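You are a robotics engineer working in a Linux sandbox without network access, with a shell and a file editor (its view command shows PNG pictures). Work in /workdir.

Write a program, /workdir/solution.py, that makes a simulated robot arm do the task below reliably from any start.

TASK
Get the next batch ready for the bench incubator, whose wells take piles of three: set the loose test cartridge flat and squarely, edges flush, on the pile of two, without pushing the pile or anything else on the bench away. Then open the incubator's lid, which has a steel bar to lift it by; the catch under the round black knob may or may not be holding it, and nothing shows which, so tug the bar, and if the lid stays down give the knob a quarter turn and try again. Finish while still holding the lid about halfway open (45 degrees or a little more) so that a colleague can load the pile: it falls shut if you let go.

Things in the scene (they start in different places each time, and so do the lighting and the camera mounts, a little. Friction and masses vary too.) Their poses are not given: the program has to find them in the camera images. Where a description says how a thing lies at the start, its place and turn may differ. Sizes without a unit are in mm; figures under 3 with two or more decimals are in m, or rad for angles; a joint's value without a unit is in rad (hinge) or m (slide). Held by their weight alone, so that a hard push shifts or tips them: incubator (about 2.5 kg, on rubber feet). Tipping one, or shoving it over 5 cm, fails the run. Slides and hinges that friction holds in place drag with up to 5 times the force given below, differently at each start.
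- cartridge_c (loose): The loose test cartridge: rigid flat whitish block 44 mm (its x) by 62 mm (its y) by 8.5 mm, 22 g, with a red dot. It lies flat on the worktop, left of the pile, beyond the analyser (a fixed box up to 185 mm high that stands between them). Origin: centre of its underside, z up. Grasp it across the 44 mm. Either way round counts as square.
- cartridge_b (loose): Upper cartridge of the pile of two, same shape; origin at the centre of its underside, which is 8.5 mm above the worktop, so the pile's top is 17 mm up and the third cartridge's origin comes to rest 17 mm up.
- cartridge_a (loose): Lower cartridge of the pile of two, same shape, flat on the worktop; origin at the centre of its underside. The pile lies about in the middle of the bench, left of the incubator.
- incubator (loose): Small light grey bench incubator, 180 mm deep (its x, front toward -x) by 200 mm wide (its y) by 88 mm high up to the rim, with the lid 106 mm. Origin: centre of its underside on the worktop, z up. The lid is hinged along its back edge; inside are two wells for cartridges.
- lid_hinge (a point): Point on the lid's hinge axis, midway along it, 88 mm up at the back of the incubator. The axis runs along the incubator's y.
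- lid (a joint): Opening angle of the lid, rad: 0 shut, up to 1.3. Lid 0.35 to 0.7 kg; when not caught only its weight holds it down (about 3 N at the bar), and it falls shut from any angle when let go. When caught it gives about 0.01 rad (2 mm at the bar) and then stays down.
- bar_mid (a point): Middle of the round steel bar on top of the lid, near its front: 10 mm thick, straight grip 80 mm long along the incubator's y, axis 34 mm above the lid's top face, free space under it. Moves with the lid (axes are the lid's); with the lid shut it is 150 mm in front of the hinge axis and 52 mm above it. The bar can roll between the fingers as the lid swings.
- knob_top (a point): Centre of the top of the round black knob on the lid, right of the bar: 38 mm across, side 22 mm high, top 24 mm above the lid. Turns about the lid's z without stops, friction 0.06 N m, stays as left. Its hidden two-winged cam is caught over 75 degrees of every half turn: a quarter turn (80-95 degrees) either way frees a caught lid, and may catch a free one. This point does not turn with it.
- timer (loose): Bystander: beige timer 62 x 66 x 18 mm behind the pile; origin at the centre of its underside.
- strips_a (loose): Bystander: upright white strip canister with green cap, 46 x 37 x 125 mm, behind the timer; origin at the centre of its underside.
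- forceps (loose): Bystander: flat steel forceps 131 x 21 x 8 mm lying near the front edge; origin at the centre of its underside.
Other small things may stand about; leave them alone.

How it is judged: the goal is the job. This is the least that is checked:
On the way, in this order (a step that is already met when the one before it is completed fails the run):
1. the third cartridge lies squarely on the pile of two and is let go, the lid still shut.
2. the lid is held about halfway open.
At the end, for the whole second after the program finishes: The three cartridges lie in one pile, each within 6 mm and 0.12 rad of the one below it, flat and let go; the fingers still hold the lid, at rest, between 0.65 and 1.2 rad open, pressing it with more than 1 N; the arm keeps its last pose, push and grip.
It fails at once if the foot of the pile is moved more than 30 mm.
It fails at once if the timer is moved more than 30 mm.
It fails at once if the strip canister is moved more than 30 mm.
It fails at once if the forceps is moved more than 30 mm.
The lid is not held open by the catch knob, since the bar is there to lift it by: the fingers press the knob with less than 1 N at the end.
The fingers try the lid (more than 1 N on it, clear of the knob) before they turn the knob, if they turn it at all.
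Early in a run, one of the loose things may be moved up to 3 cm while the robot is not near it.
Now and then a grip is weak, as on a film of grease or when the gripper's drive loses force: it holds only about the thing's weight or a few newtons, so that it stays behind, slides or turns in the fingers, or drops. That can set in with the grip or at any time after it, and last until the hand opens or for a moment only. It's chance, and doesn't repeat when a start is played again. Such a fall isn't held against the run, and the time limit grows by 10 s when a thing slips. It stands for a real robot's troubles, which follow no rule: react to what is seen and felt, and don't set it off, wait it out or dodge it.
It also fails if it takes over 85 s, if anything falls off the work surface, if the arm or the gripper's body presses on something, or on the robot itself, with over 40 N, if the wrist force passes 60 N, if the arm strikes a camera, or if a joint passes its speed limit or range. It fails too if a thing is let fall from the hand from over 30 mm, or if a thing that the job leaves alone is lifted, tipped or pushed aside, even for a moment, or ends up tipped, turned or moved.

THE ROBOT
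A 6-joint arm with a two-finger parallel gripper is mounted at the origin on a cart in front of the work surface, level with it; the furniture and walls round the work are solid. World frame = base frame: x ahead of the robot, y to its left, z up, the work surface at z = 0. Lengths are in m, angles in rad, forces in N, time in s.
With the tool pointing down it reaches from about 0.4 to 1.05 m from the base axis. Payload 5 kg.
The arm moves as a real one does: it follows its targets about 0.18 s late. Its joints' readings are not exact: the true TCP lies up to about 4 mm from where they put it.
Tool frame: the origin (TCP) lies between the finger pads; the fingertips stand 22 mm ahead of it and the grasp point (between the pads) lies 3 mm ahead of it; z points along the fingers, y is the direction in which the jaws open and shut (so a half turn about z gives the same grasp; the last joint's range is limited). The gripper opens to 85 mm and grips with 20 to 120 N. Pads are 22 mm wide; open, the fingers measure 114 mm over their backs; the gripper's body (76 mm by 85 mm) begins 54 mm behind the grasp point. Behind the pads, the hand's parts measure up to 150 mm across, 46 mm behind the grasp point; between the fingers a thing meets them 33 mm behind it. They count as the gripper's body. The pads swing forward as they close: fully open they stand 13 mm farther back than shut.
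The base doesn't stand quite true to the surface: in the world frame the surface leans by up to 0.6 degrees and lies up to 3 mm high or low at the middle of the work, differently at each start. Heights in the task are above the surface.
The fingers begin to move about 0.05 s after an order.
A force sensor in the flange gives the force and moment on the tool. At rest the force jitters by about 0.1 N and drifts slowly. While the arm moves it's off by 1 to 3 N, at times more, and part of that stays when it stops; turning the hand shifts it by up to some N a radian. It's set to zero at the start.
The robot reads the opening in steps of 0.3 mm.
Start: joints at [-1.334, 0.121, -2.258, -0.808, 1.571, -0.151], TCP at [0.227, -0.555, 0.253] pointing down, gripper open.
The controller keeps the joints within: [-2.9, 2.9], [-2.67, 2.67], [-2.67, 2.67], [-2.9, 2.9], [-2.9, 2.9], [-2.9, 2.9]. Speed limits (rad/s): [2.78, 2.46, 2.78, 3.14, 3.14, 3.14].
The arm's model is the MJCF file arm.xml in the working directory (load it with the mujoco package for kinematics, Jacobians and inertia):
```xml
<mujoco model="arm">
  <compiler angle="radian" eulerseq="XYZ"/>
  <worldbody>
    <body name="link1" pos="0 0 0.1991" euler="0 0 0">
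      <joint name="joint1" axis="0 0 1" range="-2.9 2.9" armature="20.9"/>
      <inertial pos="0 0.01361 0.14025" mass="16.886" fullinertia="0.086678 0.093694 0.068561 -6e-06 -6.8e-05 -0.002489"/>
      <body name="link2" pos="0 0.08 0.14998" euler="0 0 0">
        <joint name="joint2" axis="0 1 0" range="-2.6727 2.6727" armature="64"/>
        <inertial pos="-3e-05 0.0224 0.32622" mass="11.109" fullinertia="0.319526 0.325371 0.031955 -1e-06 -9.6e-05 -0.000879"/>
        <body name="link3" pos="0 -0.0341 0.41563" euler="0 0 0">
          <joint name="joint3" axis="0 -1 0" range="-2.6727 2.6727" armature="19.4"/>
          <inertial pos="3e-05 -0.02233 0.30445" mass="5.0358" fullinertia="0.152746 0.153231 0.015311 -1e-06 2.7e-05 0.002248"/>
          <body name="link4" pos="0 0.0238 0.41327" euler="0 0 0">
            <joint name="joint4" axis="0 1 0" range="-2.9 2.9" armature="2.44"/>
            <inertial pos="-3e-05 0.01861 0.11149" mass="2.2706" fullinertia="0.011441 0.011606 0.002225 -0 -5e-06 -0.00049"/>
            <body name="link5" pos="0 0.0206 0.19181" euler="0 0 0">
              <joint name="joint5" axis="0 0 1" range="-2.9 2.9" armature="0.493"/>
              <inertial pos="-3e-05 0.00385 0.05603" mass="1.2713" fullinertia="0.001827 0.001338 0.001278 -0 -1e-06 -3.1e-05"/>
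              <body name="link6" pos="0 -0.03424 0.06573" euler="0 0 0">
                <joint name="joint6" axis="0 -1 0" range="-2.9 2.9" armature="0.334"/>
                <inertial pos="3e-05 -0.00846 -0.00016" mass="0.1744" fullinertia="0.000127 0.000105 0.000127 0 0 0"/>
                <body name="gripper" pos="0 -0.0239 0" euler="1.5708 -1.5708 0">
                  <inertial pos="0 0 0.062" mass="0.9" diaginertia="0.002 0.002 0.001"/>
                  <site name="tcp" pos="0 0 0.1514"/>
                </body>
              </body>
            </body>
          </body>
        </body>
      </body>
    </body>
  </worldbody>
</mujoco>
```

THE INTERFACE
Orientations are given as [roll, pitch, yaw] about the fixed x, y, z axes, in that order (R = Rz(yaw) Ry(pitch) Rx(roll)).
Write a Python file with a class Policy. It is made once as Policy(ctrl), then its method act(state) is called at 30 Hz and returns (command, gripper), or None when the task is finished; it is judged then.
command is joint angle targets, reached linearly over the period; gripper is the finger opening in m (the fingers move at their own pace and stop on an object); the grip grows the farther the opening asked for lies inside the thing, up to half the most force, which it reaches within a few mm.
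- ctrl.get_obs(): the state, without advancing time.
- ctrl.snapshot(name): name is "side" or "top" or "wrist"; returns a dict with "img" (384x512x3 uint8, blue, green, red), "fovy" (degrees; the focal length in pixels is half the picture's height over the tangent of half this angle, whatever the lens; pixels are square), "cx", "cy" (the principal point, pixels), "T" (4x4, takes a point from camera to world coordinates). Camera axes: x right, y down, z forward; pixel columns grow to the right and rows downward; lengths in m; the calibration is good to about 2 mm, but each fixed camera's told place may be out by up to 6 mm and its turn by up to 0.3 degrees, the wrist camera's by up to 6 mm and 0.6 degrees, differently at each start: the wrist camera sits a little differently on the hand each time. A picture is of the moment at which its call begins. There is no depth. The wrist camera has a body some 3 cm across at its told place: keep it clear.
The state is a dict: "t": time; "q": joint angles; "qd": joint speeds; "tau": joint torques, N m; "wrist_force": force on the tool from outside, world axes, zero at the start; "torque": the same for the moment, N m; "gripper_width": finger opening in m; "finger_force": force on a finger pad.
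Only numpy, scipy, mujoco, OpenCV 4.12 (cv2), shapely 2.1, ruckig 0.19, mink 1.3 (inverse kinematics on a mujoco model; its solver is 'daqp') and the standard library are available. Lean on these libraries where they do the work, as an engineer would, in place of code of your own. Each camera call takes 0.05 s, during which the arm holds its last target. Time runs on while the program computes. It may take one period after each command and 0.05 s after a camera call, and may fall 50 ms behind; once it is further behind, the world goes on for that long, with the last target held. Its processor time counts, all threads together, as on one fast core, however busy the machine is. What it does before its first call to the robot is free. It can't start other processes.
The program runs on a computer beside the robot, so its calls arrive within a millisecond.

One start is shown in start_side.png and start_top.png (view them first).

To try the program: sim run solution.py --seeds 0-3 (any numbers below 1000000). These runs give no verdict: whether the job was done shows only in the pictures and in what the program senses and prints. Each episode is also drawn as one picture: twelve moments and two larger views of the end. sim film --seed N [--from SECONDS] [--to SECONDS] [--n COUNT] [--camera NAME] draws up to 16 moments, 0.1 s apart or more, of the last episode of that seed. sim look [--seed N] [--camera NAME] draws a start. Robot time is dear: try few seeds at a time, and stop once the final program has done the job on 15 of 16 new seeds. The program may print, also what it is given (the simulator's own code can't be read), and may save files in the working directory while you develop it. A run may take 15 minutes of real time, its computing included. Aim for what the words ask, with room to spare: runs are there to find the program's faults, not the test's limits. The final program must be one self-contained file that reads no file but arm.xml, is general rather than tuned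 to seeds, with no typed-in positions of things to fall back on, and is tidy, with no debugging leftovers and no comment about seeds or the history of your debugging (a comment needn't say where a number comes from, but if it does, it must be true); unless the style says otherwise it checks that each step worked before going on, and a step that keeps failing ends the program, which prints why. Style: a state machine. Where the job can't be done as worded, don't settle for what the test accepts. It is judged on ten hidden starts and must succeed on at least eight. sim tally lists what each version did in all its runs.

View /workdir/start_side.png

View /workdir/start_top.png

```bash
cd /workdir; ls -la; cat arm.xml | head -5; sim --help; nproc; python3 -V
```

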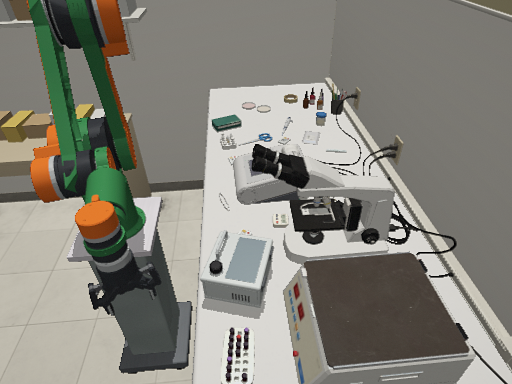

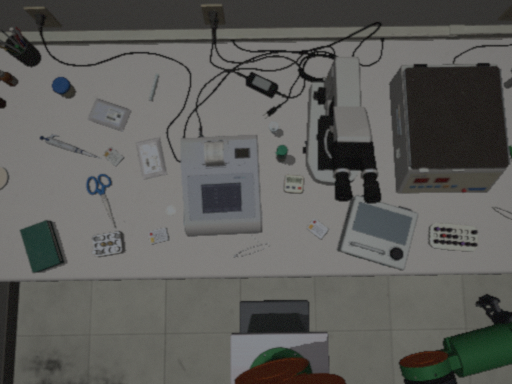

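```text
total 536
drwxr-xr-x  3 agent agent   4096 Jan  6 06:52 .
drwxr-xr-x 23 root  root    4096 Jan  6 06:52 ..
-rw-r--r--  1 agent agent   2095 Jan  1  1970 arm.xml
drwxr-xr-x  2 agent agent   4096 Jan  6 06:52 pics
-rw-r--r--  1 agent agent 255235 Jan  1  1970 start_side.png
-rw-r--r--  1 agent agent 271324 Jan  1  1970 start_top.png
<mujoco model="arm">
  <compiler angle="radian" eulerseq="XYZ"/>
  <worldbody>
    <body name="link1" pos="0 0 0.1991" euler="0 0 0">
      <joint name="joint1" axis="0 0 1" range="-2.9 2.9" armature="20.9"/>
usage: sim [-h] {run,look,film,tally} ...

positional arguments:
  {run,look,film,tally}

options:
  -h, --help            show this help message and exit
4
Python 3.13.15
```

```bash
cd /workdir; sim run --help; sim look --help; sim film --help; sim tally; ls pics; for s in 0 1 2 3; do sim look --seed $s --camera top; done; sim look --seed 0 --camera wrist
```

```text
usage: sim run [-h] [--seeds SEEDS] [--film] program

positional arguments:
  program

options:
  -h, --help     show this help message and exit
  --seeds SEEDS
  --film
usage: sim look [-h] [--seed SEED] [--camera CAMERA]

options:
  -h, --help       show this help message and exit
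  --seed SEED
  --camera CAMERA
usage: sim film [-h] [--seed SEED] [--from START] [--to STOP] [--n N]
                [--camera CAMERA]

options:
  -h, --help       show this help message and exit
  --seed SEED
  --from START
  --to STOP
  --n N
  --camera CAMERA
no runs yet
picture: /workdir/pics/look_1.png
picture: /workdir/pics/look_2.png
picture: /workdir/pics/look_3.png
picture: /workdir/pics/look_4.png
picture: /workdir/pics/look_5.png
```

```bash
cd /workdir; python3 -c "
import cv2,numpy as np
ims=[cv2.imread(f'pics/look_{i}.png') for i in range(1,6)]
print([i.shape for i in ims])
ims=[cv2.resize(i,(1024,768),interpolation=cv2.INTER_CUBIC) for i in ims]
cv2.imwrite('m.png',np.vstack([np.hstack(ims[:2]),np.hstack(ims[2:4])]))
"
```

View /workdir/m.png

View /workdir/pics/look_5.png

```text
[(384, 512, 3), (384, 512, 3), (384, 512, 3), (384, 512, 3), (384, 512, 3)]
```

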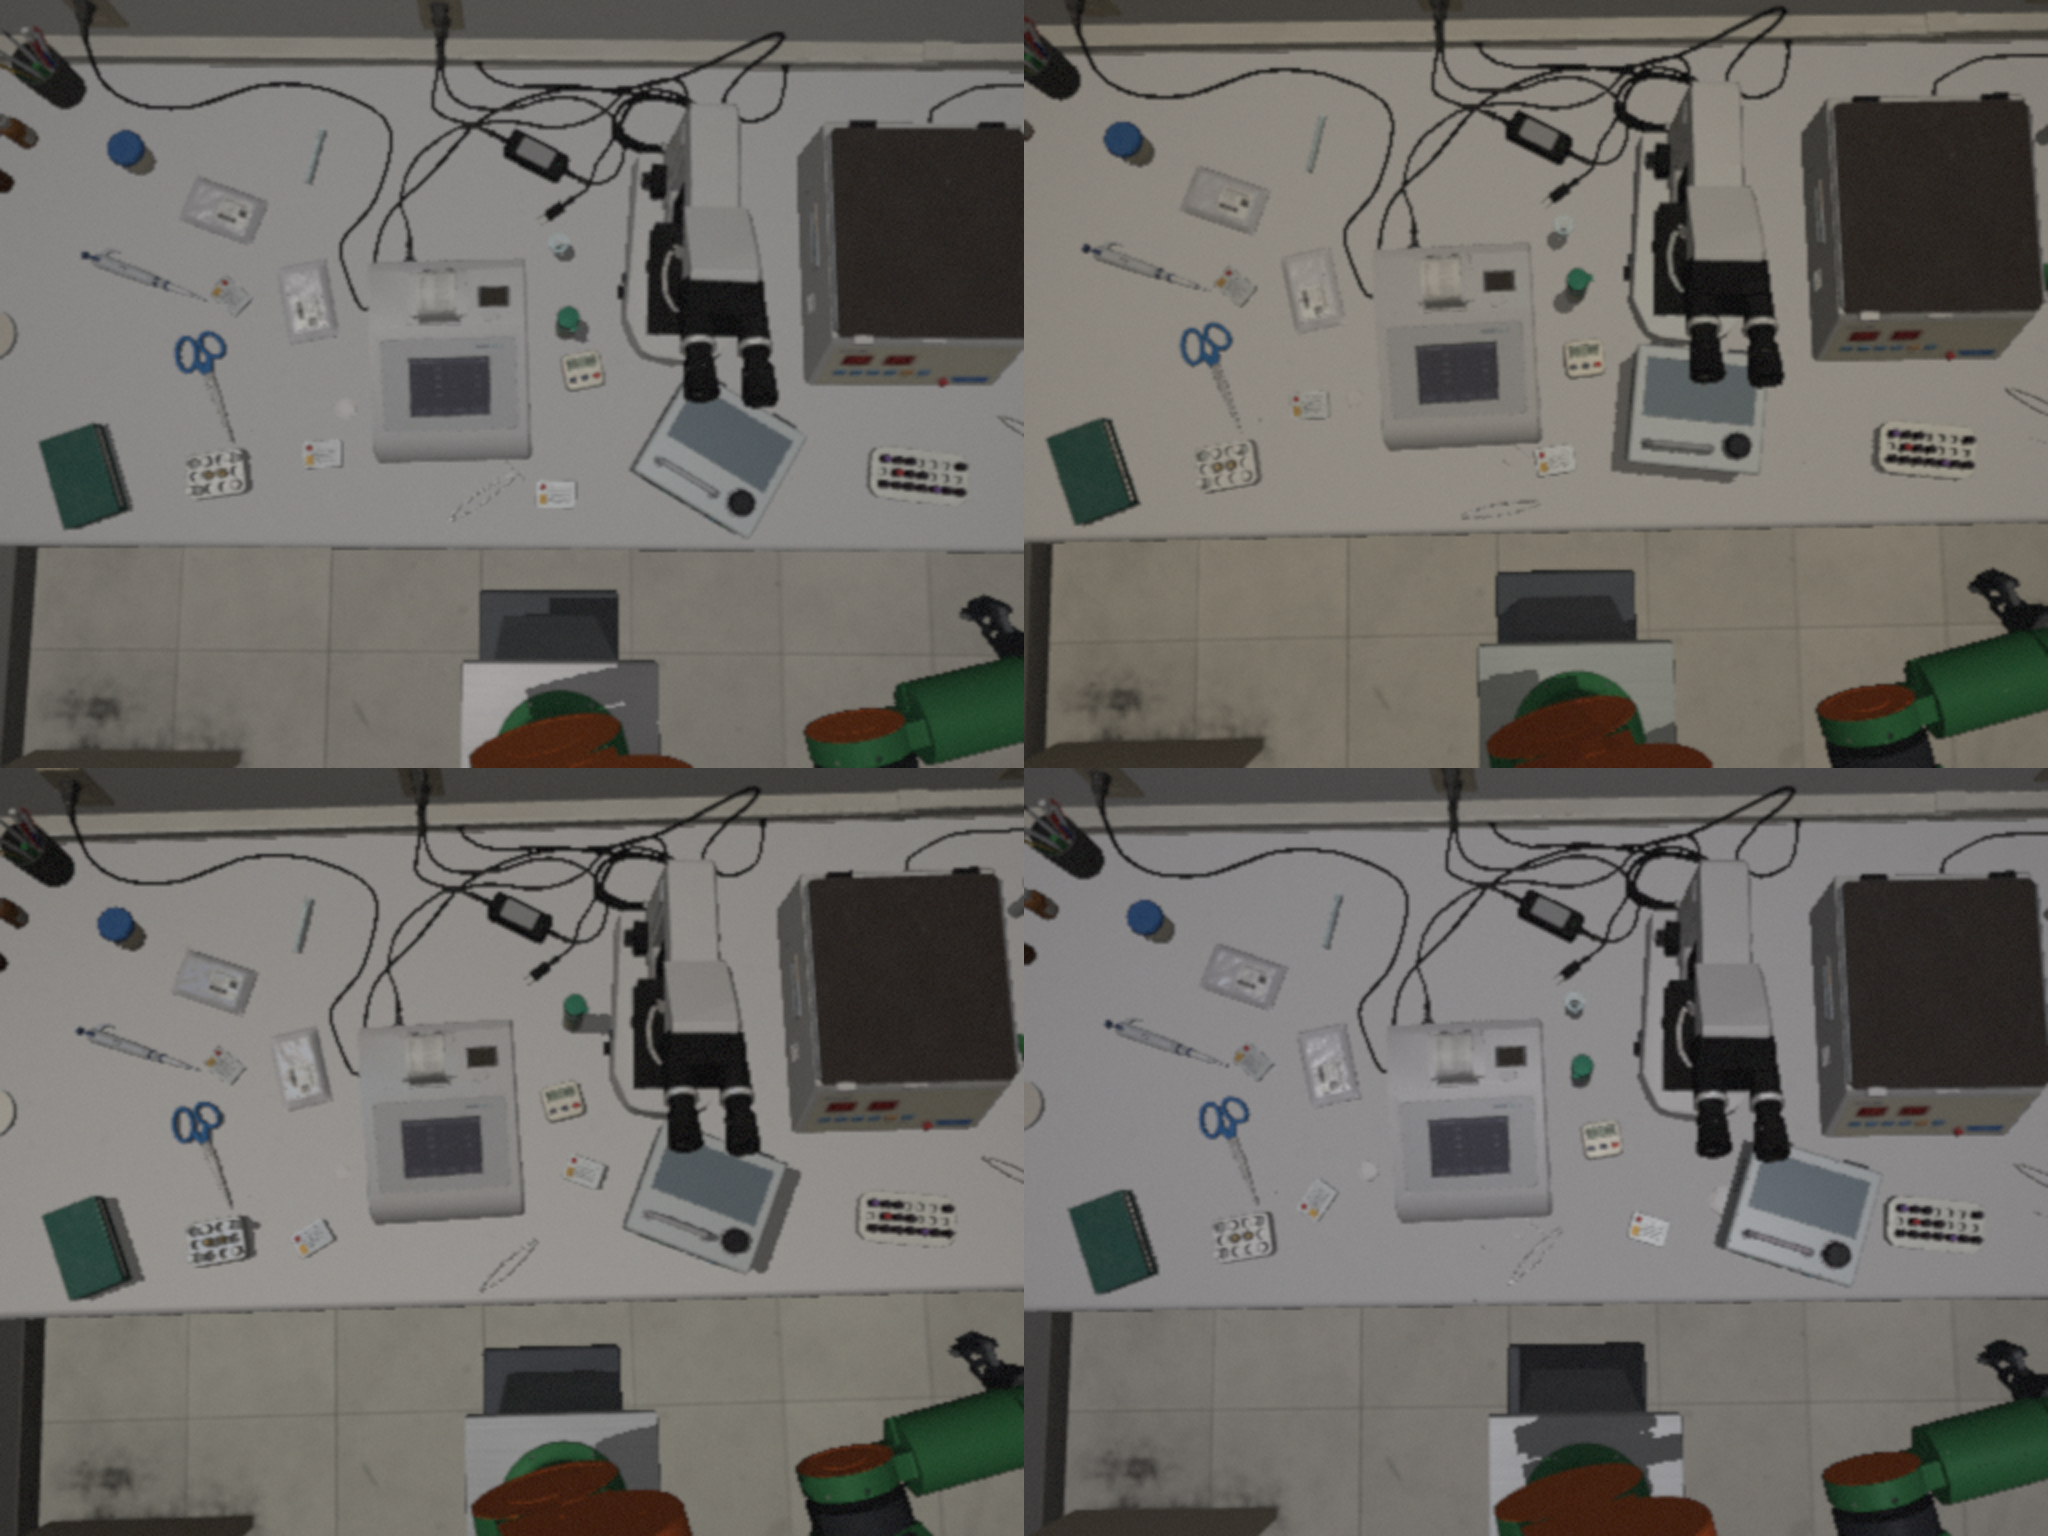

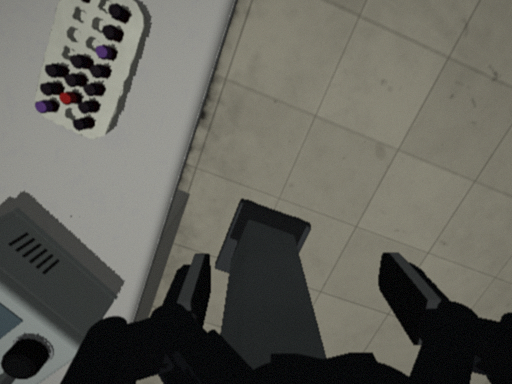

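```bash
cd /workdir; mkdir -p data; cat > probe0.py <<'E'
import numpy as np, pickle, mujoco
np.set_printoptions(precision=4,suppress=True)
class Policy:
    def __init__(s,ctrl):
        s.c=ctrl
    def act(s,st):
        print(st)
        m=mujoco.MjModel.from_xml_path('arm.xml');d=mujoco.MjData(m);d.qpos[:]=st['q'];mujoco.mj_forward(m,d)
        H=np.eye(4);H[:3,:3]=d.site_xmat[0].reshape(3,3);H[:3,3]=d.site_xpos[0];print(H)
        o={}
        for n in('top','side','wrist'):
            o[n]=p=s.c.snapshot(n);print(n,{k:v for k,v in p.items() if k!='img'})
        print(np.linalg.inv(H)@p['T'])
        pickle.dump(o,open('data/p0.pkl','wb'))
E
sim run probe0.py --seeds 0; for s in $(seq 4 15); do sim look --seed $s --camera top; done; ls pics
```

```text
seed 0: ran (1.45 s)
  peaks (forces smoothed over 0.04 s; joint_speed as a share of its limit): {'wrist_N': 0.03, 'joint_speed': 0.0}
  printed:
    {'t': 0.0, 'q': array([-1.3341,  0.1213, -2.2586, -0.808 ,  1.5708, -0.1512]), 'qd': array([ 0.0012, -0.0007, -0.0027, -0.0016, -0.0021, -0.    ]), 'tau': array([ -0.0939, -52.3755,  31.7434,  -8.4076,  -0.0112,   0.0236]), 'wrist_force': array([0., 0., 0.]), 'torque': array([-0.    , -0.0007,  0.0004]), 'finger_force': 0.0, 'gripper_width': 0.085514}
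    [[ 0.3782 -0.9257 -0.0002  0.2268]
     [-0.9257 -0.3782  0.0011 -0.5551]
     [-0.0011 -0.0002 -1.      0.2528]
     [ 0.      0.      0.      1.    ]]
    top {'fovy': 48.74959958885091, 'cx': 265.0194821035911, 'cy': 195.23122477803892, 'T': array([[ 0.0027, -0.9935,  0.1136,  0.4336],
           [-1.    , -0.0022,  0.0039,  0.0455],
           [-0.0037, -0.1136, -0.9935,  1.4157],
           [ 0.    ,  0.    ,  0.    ,  1.    ]])}
    side {'fovy': 57.71167757403071, 'cx': 256.28028202393284, 'cy': 187.39057552040197, 'T': array([[ 0.9959, -0.0687,  0.0589,  0.4827],
           [-0.0883, -0.5945,  0.7992, -1.0673],
           [-0.0199, -0.8011, -0.5982,  0.9285],
           [ 0.    ,  0.    ,  0.    ,  1.    ]])}
    wrist {'fovy': 66.41498546830498, 'cx': 257.6544172121258, 'cy': 187.89873452967595, 'T': array([[-0.9257, -0.3584, -0.1212,  0.2729],
           [-0.3783,  0.8761,  0.2988, -0.625 ],
           [-0.0009,  0.3224, -0.9466,  0.3725],
           [ 0.    ,  0.    ,  0.    ,  1.    ]])}
    [[ 0.0002 -0.9469 -0.3214  0.082 ]
     [ 1.      0.0004 -0.0006 -0.0163]
     [ 0.0007 -0.3214  0.9469 -0.1198]
     [ 0.      0.      0.      1.    ]]
1 run
picture: /workdir/pics/look_6.png
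picture: /workdir/pics/look_7.png
picture: /workdir/pics/look_8.png
picture: /workdir/pics/look_9.png
picture: /workdir/pics/look_10.png
picture: /workdir/pics/look_11.png
picture: /workdir/pics/look_12.png
picture: /workdir/pics/look_13.png
picture: /workdir/pics/look_14.png
picture: /workdir/pics/look_15.png
picture: /workdir/pics/look_16.png
picture: /workdir/pics/look_17.png
look_1.png
look_10.png
look_11.png
look_12.png
look_13.png
look_14.png
look_15.png
look_16.png
look_17.png
look_2.png
look_3.png
look_4.png
look_5.png
look_6.png
look_7.png
look_8.png
look_9.png
```

```bash
cd /workdir; python3 -c "
import cv2,numpy as np
ims=[cv2.imread(f'pics/look_{i}.png')[130:300,80:480] for i in range(6,18)]
ims=[cv2.resize(i,None,fx=1.7,fy=1.7,interpolation=cv2.INTER_CUBIC) for i in ims]
cv2.imwrite('m.png',np.vstack([np.hstack(ims[i:i+3]) for i in range(0,12,3)]))
i=cv2.imread('start_side.png');cv2.imwrite('m2.png',cv2.resize(i,None,fx=3,fy=3,interpolation=cv2.INTER_CUBIC))
"
```

View /workdir/m.png

View /workdir/m2.png

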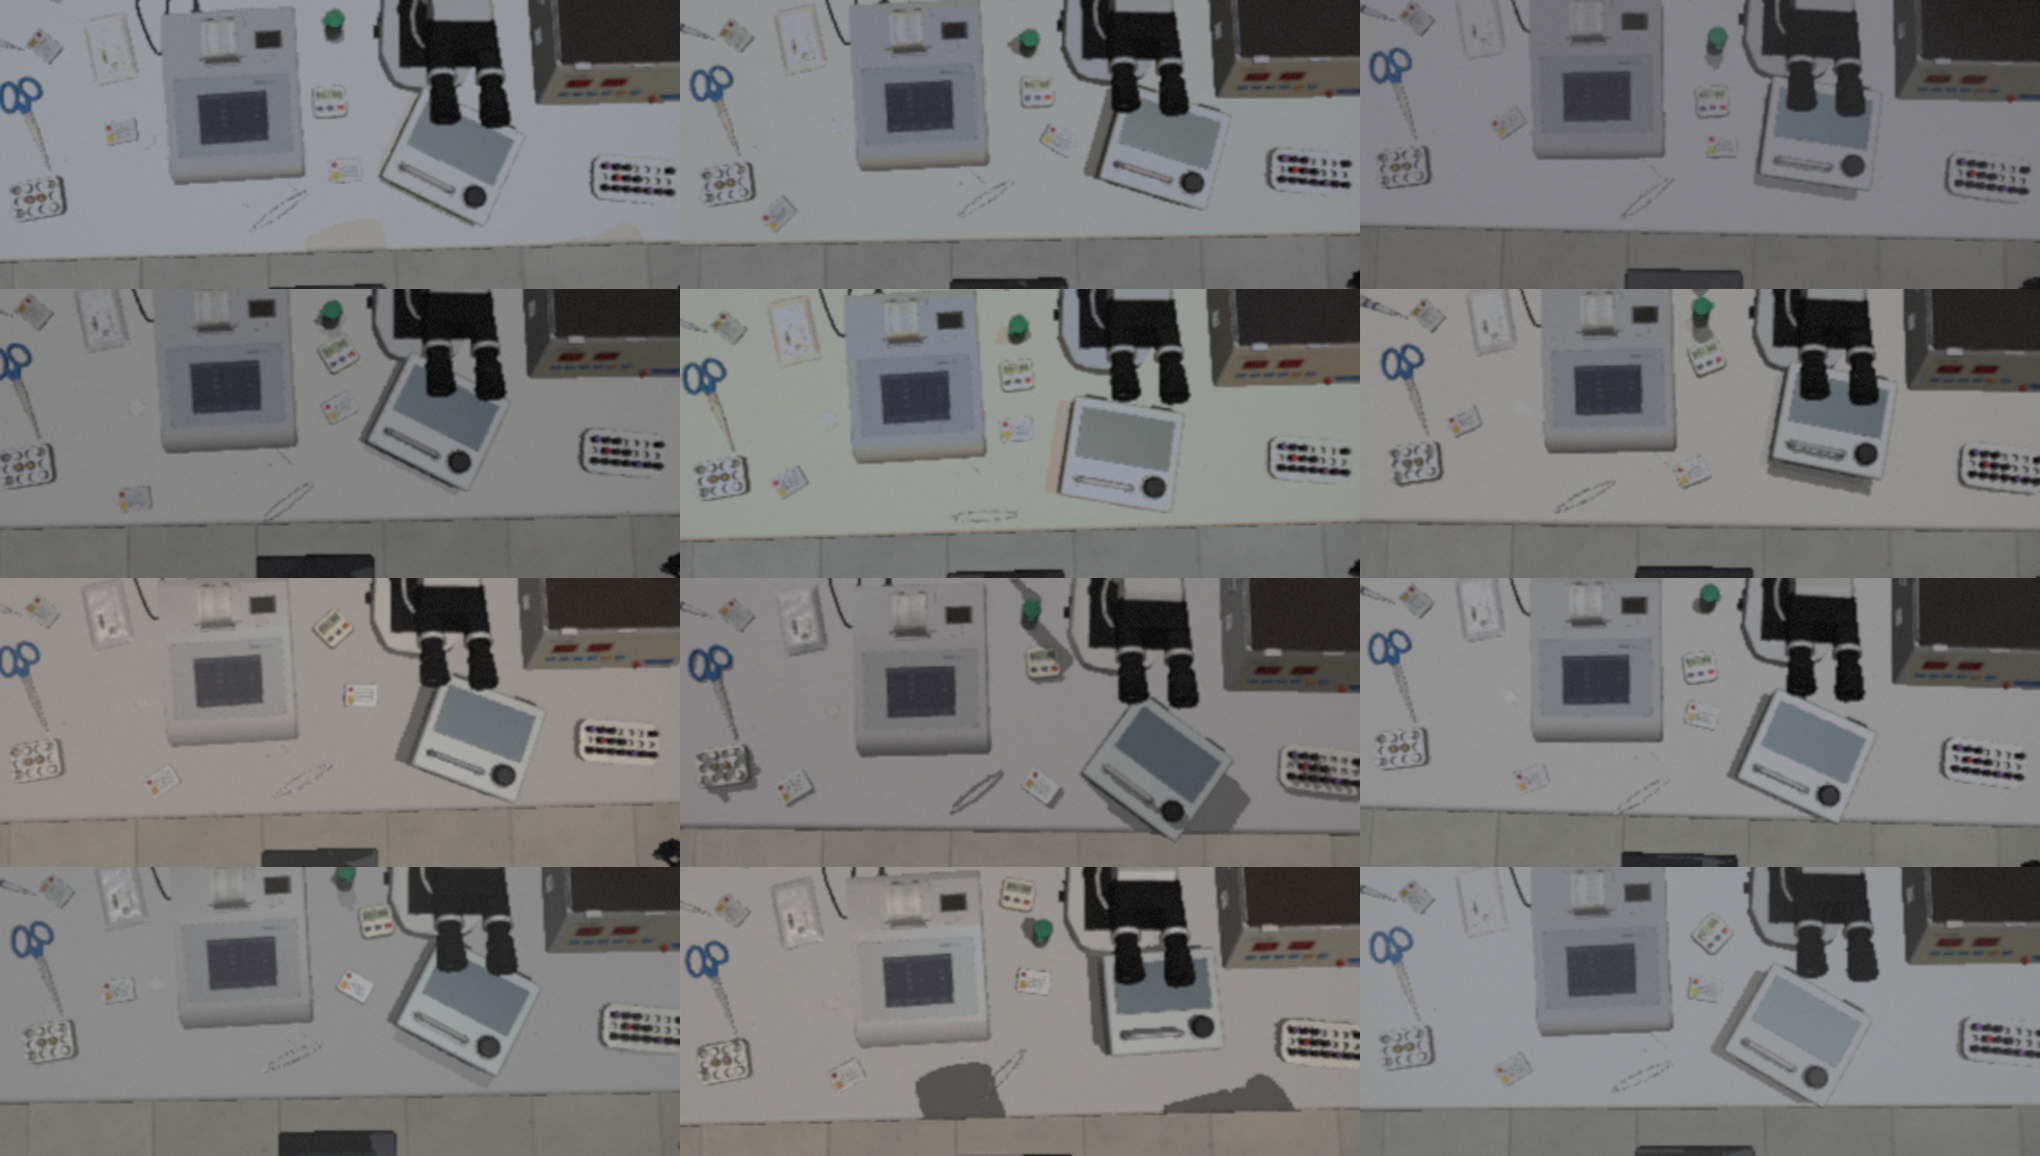

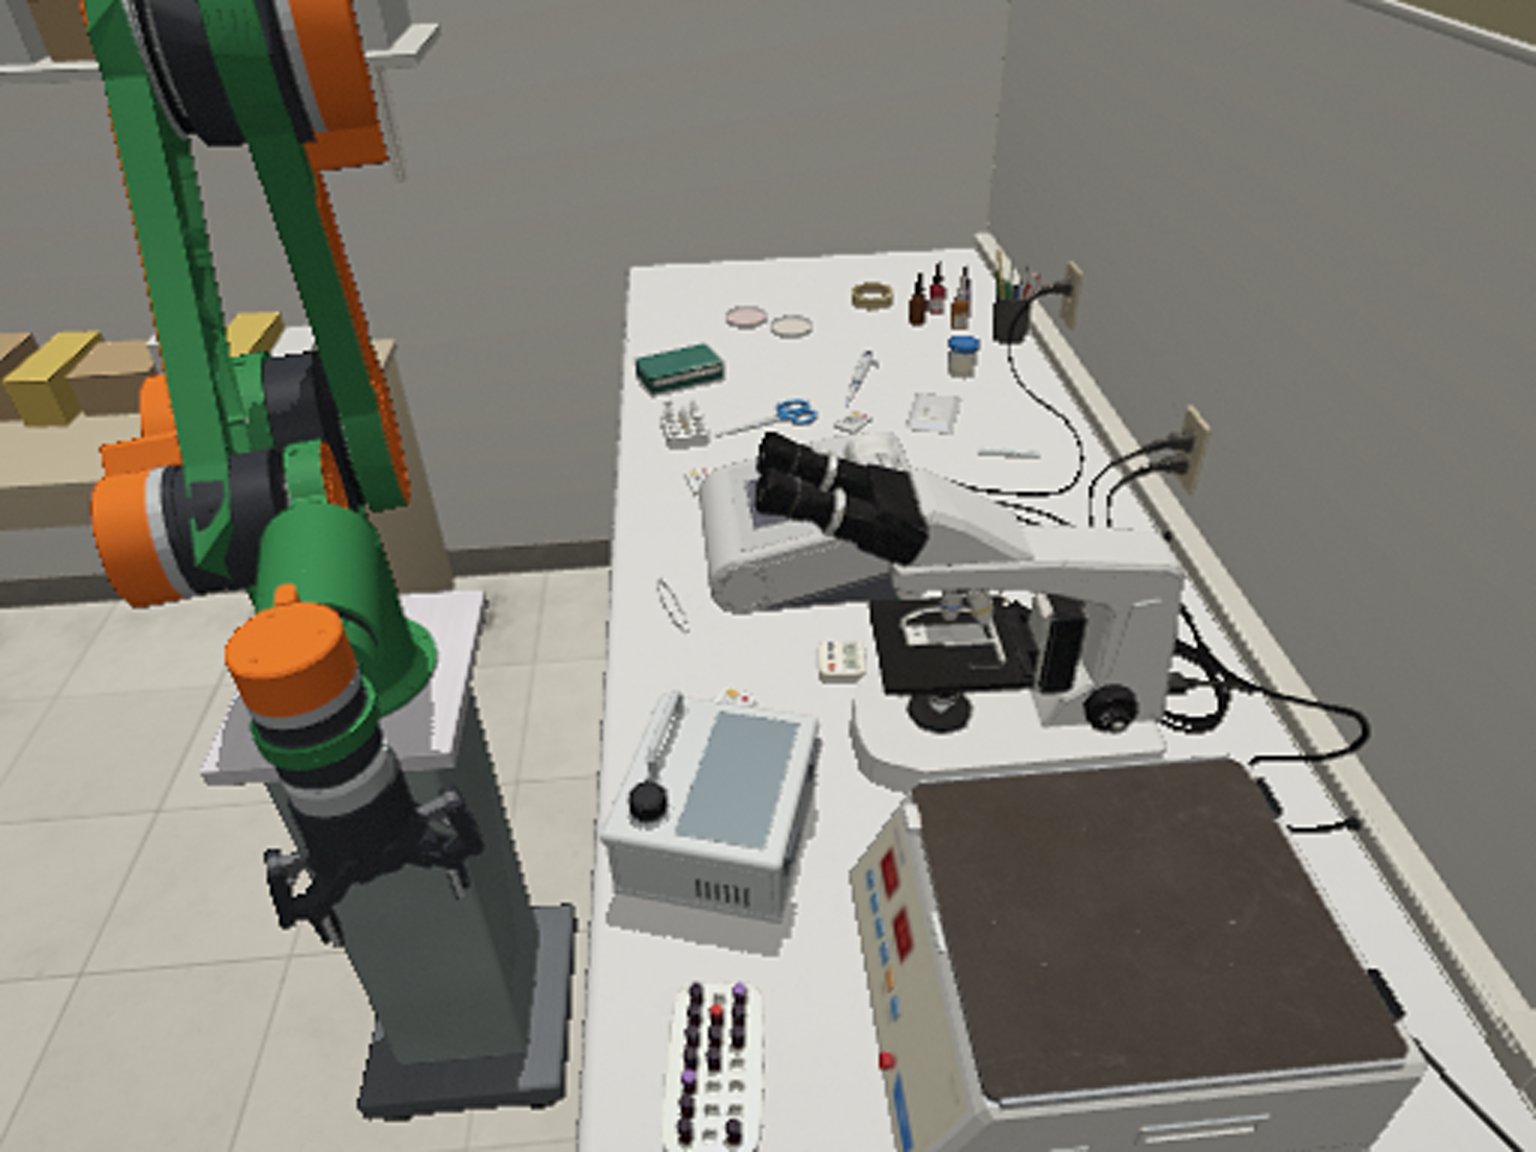

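```bash
cd /workdir; cat > util.py <<'E'
import numpy as np,cv2,pickle
np.set_printoptions(precision=4,suppress=True,linewidth=160)
def K(p):
    f=192/np.tan(np.radians(p['fovy'])/2);return np.array([[f,0,p['cx']],[0,f,p['cy']],[0,0,1]])
def ray(p,u,v):
    d=p['T'][:3,:3]@np.linalg.solve(K(p),[u,v,1]);return p['T'][:3,3],d/np.linalg.norm(d)
def onz(p,u,v,z):
    o,d=ray(p,u,v);return o+d*(z-o[2])/d[2]
def tri(*rs):
    A=0;b=0
    for o,d in rs:
        M=np.eye(3)-np.outer(d,d);A=A+M;b=b+M@o
    x=np.linalg.solve(A,b);return x,[round(float(np.linalg.norm(np.cross(x-o,d))),4) for o,d in rs]
def ortho(p,x0,x1,y0,y1,z,res):
    # row: x decreasing, col: y decreasing
    H=K(p)@np.linalg.inv(p['T'])[:3]@np.array([[0,-res,x1],[-res,0,y1],[0,0,z],[0,0,1]])
    return cv2.warpPerspective(p['img'],H,(int((y1-y0)/res),int((x1-x0)/res)),flags=cv2.INTER_CUBIC|cv2.WARP_INVERSE_MAP)
E
python3 -c "
from util import *
o=pickle.load(open('data/p0.pkl','rb'))
cv2.imwrite('m.png',cv2.resize(o['side']['img'],None,fx=3,fy=3,interpolation=cv2.INTER_CUBIC))
cv2.imwrite('m2.png',cv2.resize(o['top']['img'],None,fx=3,fy=3,interpolation=cv2.INTER_CUBIC))
"
```

View /workdir/m.png

View /workdir/m2.png

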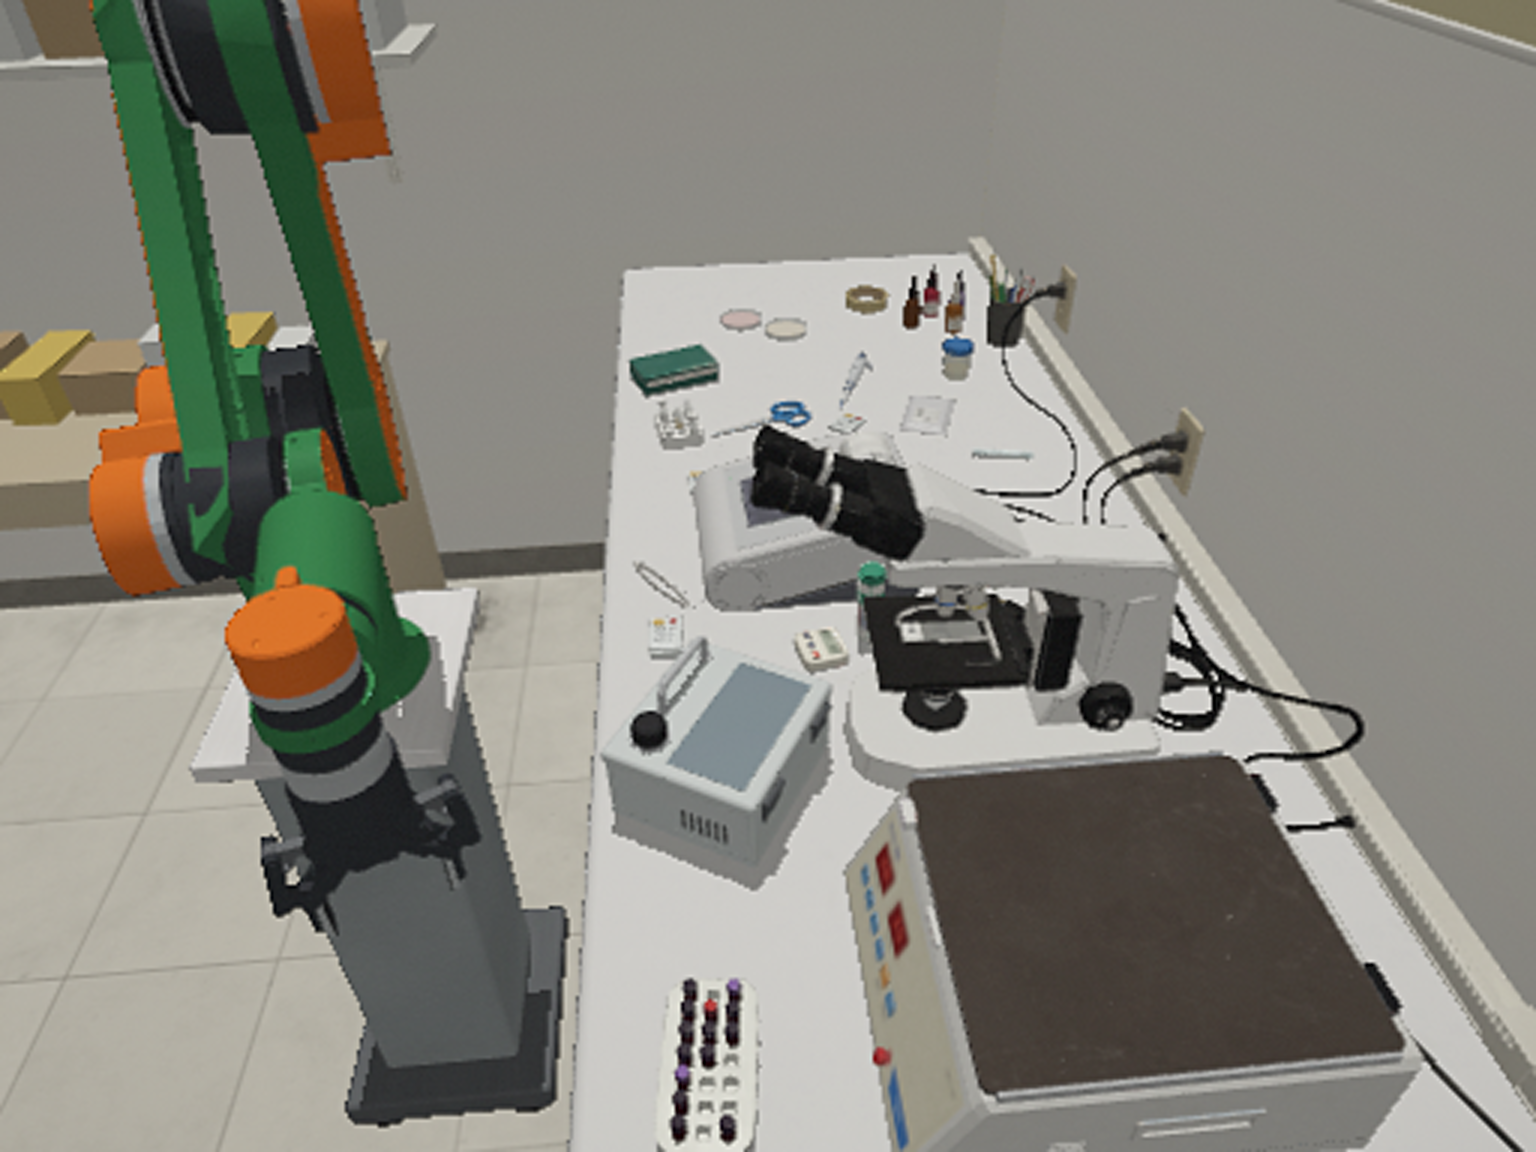

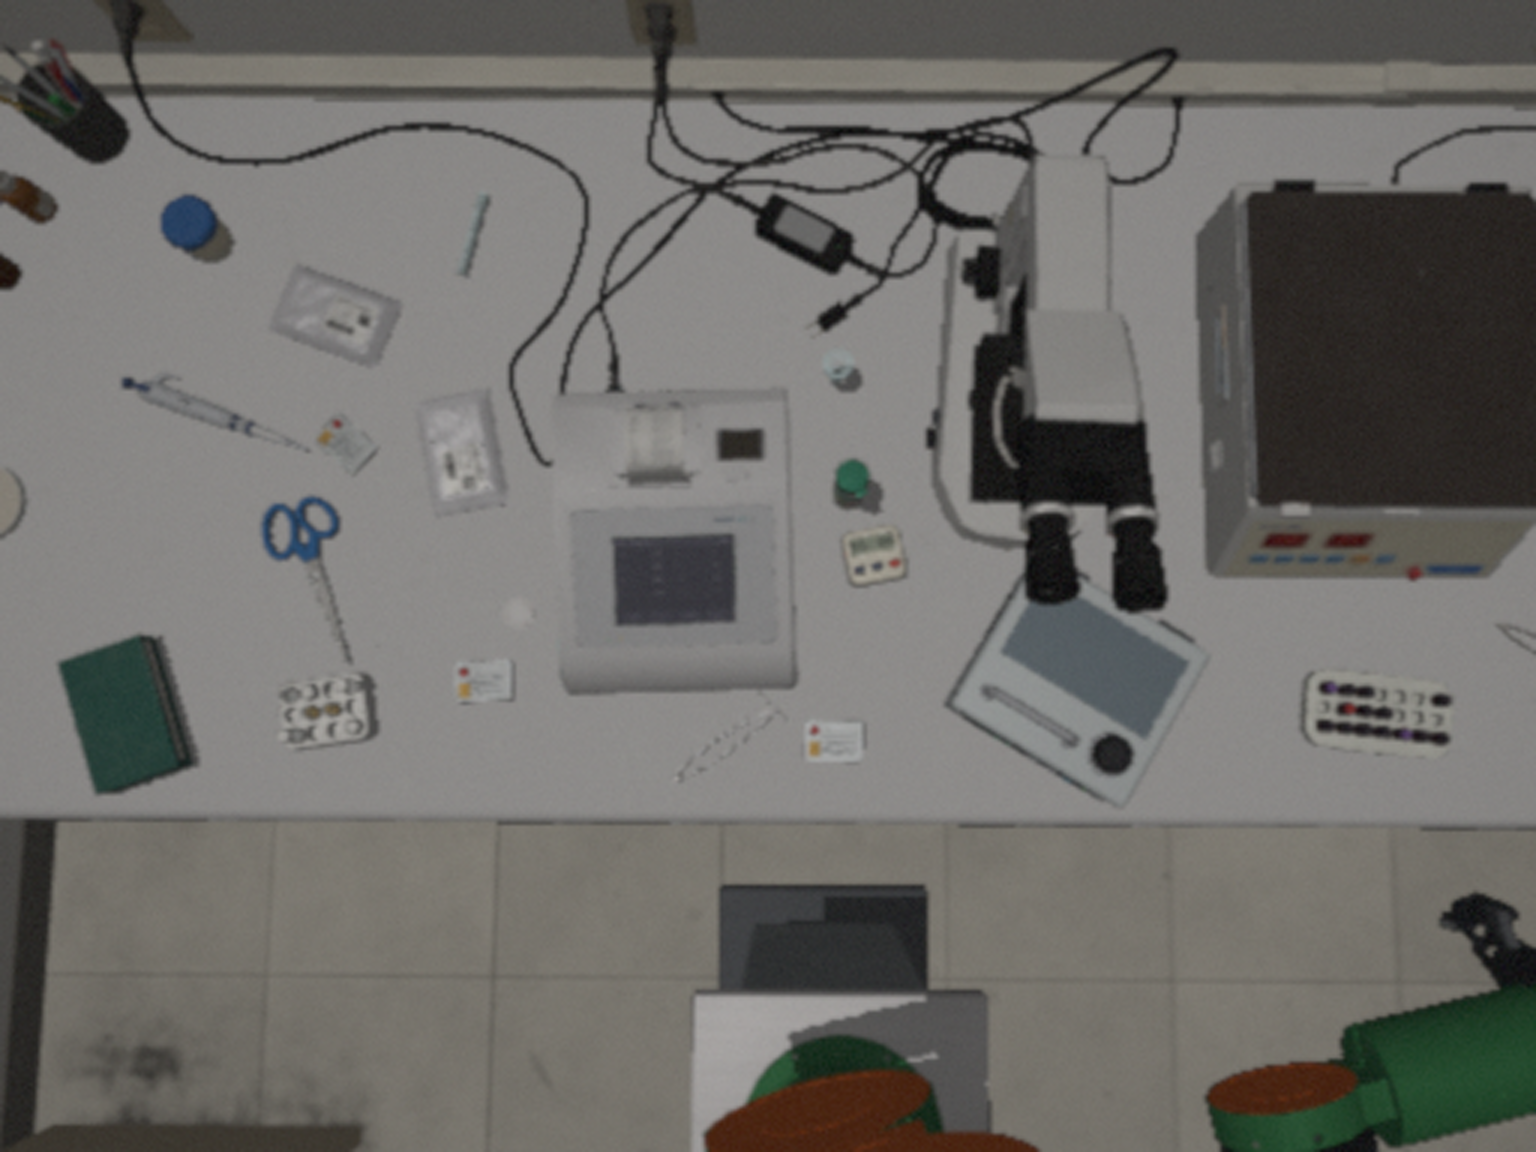

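```bash
cd /workdir; python3 -c "
from util import *
o=pickle.load(open('data/p0.pkl','rb'));t=o['top'];s=o['side']
R=lambda p,u,v:ray(p,(u-1)/3,(v-1)/3)
print('eyeR',tri(R(t,1140,600),R(s,760,482)))
print('eyeL',tri(R(t,1052,594),R(s,762,442)))
print('ringR',tri(R(t,1132,516),R(s,833,505)))
print('knob',tri(R(t,1113,754),R(s,649,725)))
print('barL',tri(R(t,990,692),R(s,701,642)))
print('barR',tri(R(t,1072,741),R(s,664,682)))
print('centrif',tri(R(t,1258,503),R(s,910,782)))
for n,u,v,z in [('c',484,681,.0085),('pile',833,742,.017),('decoy',345,443,.0085),('edge',800,820,0),('anFL',565,690,.06),('anFR',795,686,.06),('anBR',787,390,.17),('rack',372,705,.03),('timer',873,555,.018),('knob',1113,754,.13),('lidFL',950,703,.106),('lidFR',1122,805,.106),('lidBR',1209,656,.106),('winFL',1001,652,.106),('winFR',1146,738,.106),('winBR',1190,662,.106)]: print(n,onz(t,(u-1)/3,(v-1)/3,z))
"
```

```text
eyeR (array([ 0.5386, -0.2273,  0.3968]), [0.0014, 0.0014])
eyeL (array([ 0.5447, -0.1563,  0.3988]), [0.0003, 0.0003])
ringR (array([ 0.6103, -0.2303,  0.3675]), [0.0032, 0.0032])
knob (array([ 0.4104, -0.2683,  0.1268]), [0.0022, 0.0022])
barL (array([ 0.4713, -0.1451,  0.1313]), [0.003, 0.003])
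barR (array([ 0.4258, -0.2234,  0.1454]), [0.0002, 0.0002])
centrif (array([ 0.6605, -0.4092,  0.1657]), [0.001, 0.001])
c [0.4888 0.3959 0.0085]
pile [0.423  0.0102 0.017 ]
decoy [0.7569 0.5613 0.0085]
edge [0.3378 0.0461 0.    ]
anFL [0.4775 0.2965 0.06  ]
anFR [0.4823 0.0517 0.06  ]
anBR [0.7749 0.0601 0.17  ]
rack [0.4617 0.5116 0.03  ]
timer [ 0.6291 -0.0342  0.018 ]
knob [ 0.4127 -0.2674  0.13  ]
lidFL [ 0.4637 -0.1075  0.106 ]
lidFR [ 0.3609 -0.2811  0.106 ]
lidBR [ 0.5126 -0.3745  0.106 ]
winFL [ 0.5162 -0.1606  0.106 ]
winFR [ 0.4286 -0.3074  0.106 ]
winBR [ 0.5063 -0.3548  0.106 ]
```

```bash
cd /workdir; cat > probe1.py <<'E'
import numpy as np, pickle, mujoco, time
from scipy.spatial.transform import Rotation as Rot
np.set_printoptions(precision=4,suppress=True)
m=mujoco.MjModel.from_xml_path('arm.xml');d=mujoco.MjData(m)
def fk(q):
    d.qpos[:]=q;mujoco.mj_kinematics(m,d);mujoco.mj_comPos(m,d)
    H=np.eye(4);H[:3,:3]=d.site_xmat[0].reshape(3,3);H[:3,3]=d.site_xpos[0];return H
def ik(p,R,q):
    q=q.copy();J=np.zeros((6,6))
    for _ in range(200):
        H=fk(q);e=np.r_[p-H[:3,3],Rot.from_matrix(R@H[:3,:3].T).as_rotvec()]
        if np.abs(e).max()<1e-6:break
        mujoco.mj_jacSite(m,d,J[:3],J[3:],0);s=np.linalg.solve(J,e);q+=s*min(1,.2/np.abs(s).max())
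    return q
def down(a):return Rot.from_euler('xyz',[np.pi,0,a]).as_matrix()
class Policy:
    def __init__(s,ctrl):
        s.c=ctrl;s.g=s.run();s.out=[];s.log=[];s.w=.085
    def act(s,st):
        s.st=st;s.log.append((st,getattr(s,'q',None)));return next(s.g,None)
    def go(s,p,a,T):
        q0=s.q.copy();q1=ik(np.array(p),down(np.radians(a)),q0);print(p,a,q1)
        n=int(T*30)
        for i in range(1,n+1):
            u=i/n;s.q=q0+(q1-q0)*(10*u**3-15*u**4+6*u**5);yield s.q,s.w
        for i in range(12):yield s.q,s.w
    def snap(s,names=('wrist',)):
        for n in names:
            st=s.c.get_obs();p=s.c.snapshot(n);p.update(name=n,H=fk(st['q']),st=st);s.out.append(p)
    def run(s):
        s.q=s.st['q'].copy();s.snap(('top','side'))
        yield from s.go([.38,-.27,.28],-90,1.8);s.snap(('wrist','side','top'))
        yield from s.go([.40,-.06,.24],90,2.4);s.snap(('wrist','side','top'))
        yield from s.go([.48,.33,.24],90,1.5);s.snap()
        yield from s.go([.48,.35,.10],90,1.2);s.snap(('wrist','side'))
        s.w=.044
        yield from s.go([.48,.35,.10],30,1.2);s.snap()
        pickle.dump((s.out,s.log),open('data/p1_%d.pkl'%(s.out[0]['cx']*1000),'wb'))
E
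sim run probe1.py --seeds 0,4; ls data pics | head -40
```

```bash
cd /workdir; mkdir -p tops; for s in $(seq 0 59); do f=$(sim look --seed $s --camera top | sed 's/picture: //'); mv $f tops/$s.png; done; ls tops | wc -l
```

```text
seed 0: ran (12.0 s)
  peaks (forces smoothed over 0.04 s; joint_speed as a share of its limit): {'wrist_N': 2.1, 'joint_speed': 0.66}
  printed:
    [0.38, -0.27, 0.28] -90 [-0.8127 -0.3045 -2.5435 -0.6682  1.5708  0.7581]
    [0.4, -0.06, 0.24] 90 [-0.374  -0.4139 -2.7293 -0.7446  1.5708 -1.9448]
    [0.48, 0.33, 0.24] 90 [ 0.4466  0.1144 -2.3137 -0.8573  1.5708 -1.1242]
    [0.48, 0.35, 0.1] 90 [ 0.4774  0.538  -2.3175 -1.2847  1.5708 -1.0934]
    [0.48, 0.35, 0.1] 30 [ 0.4774  0.538  -2.3175 -1.2846  1.5708 -0.0462]
seed 4: ran (12.0 s)
  peaks (forces smoothed over 0.04 s; joint_speed as a share of its limit): {'wrist_N': 2.1, 'joint_speed': 0.66}
  printed:
    [0.38, -0.27, 0.28] -90 [-0.8127 -0.3045 -2.5435 -0.6682  1.5708  0.7581]
    [0.4, -0.06, 0.24] 90 [-0.374  -0.4139 -2.7293 -0.7446  1.5708 -1.9448]
    [0.48, 0.33, 0.24] 90 [ 0.4466  0.1144 -2.3137 -0.8573  1.5708 -1.1242]
    [0.48, 0.35, 0.1] 90 [ 0.4774  0.538  -2.3175 -1.2847  1.5708 -1.0934]
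    [0.48, 0.35, 0.1] 30 [ 0.4774  0.538  -2.3175 -1.2846  1.5708 -0.0462]
seed 0 drawn, picture: /workdir/pics/film_3_0.png
seed 4 drawn, picture: /workdir/pics/film_3_4.png
2 run
data:
p0.pkl
p1_265019.pkl

pics:
film_3_0.png
film_3_4.png
look_1.png
look_10.png
look_11.png
look_12.png
look_13.png
look_14.png
look_15.png
look_16.png
look_17.png
look_2.png
look_3.png
look_4.png
look_5.png
look_6.png
look_7.png
look_8.png
look_9.png
```

```text
60
```

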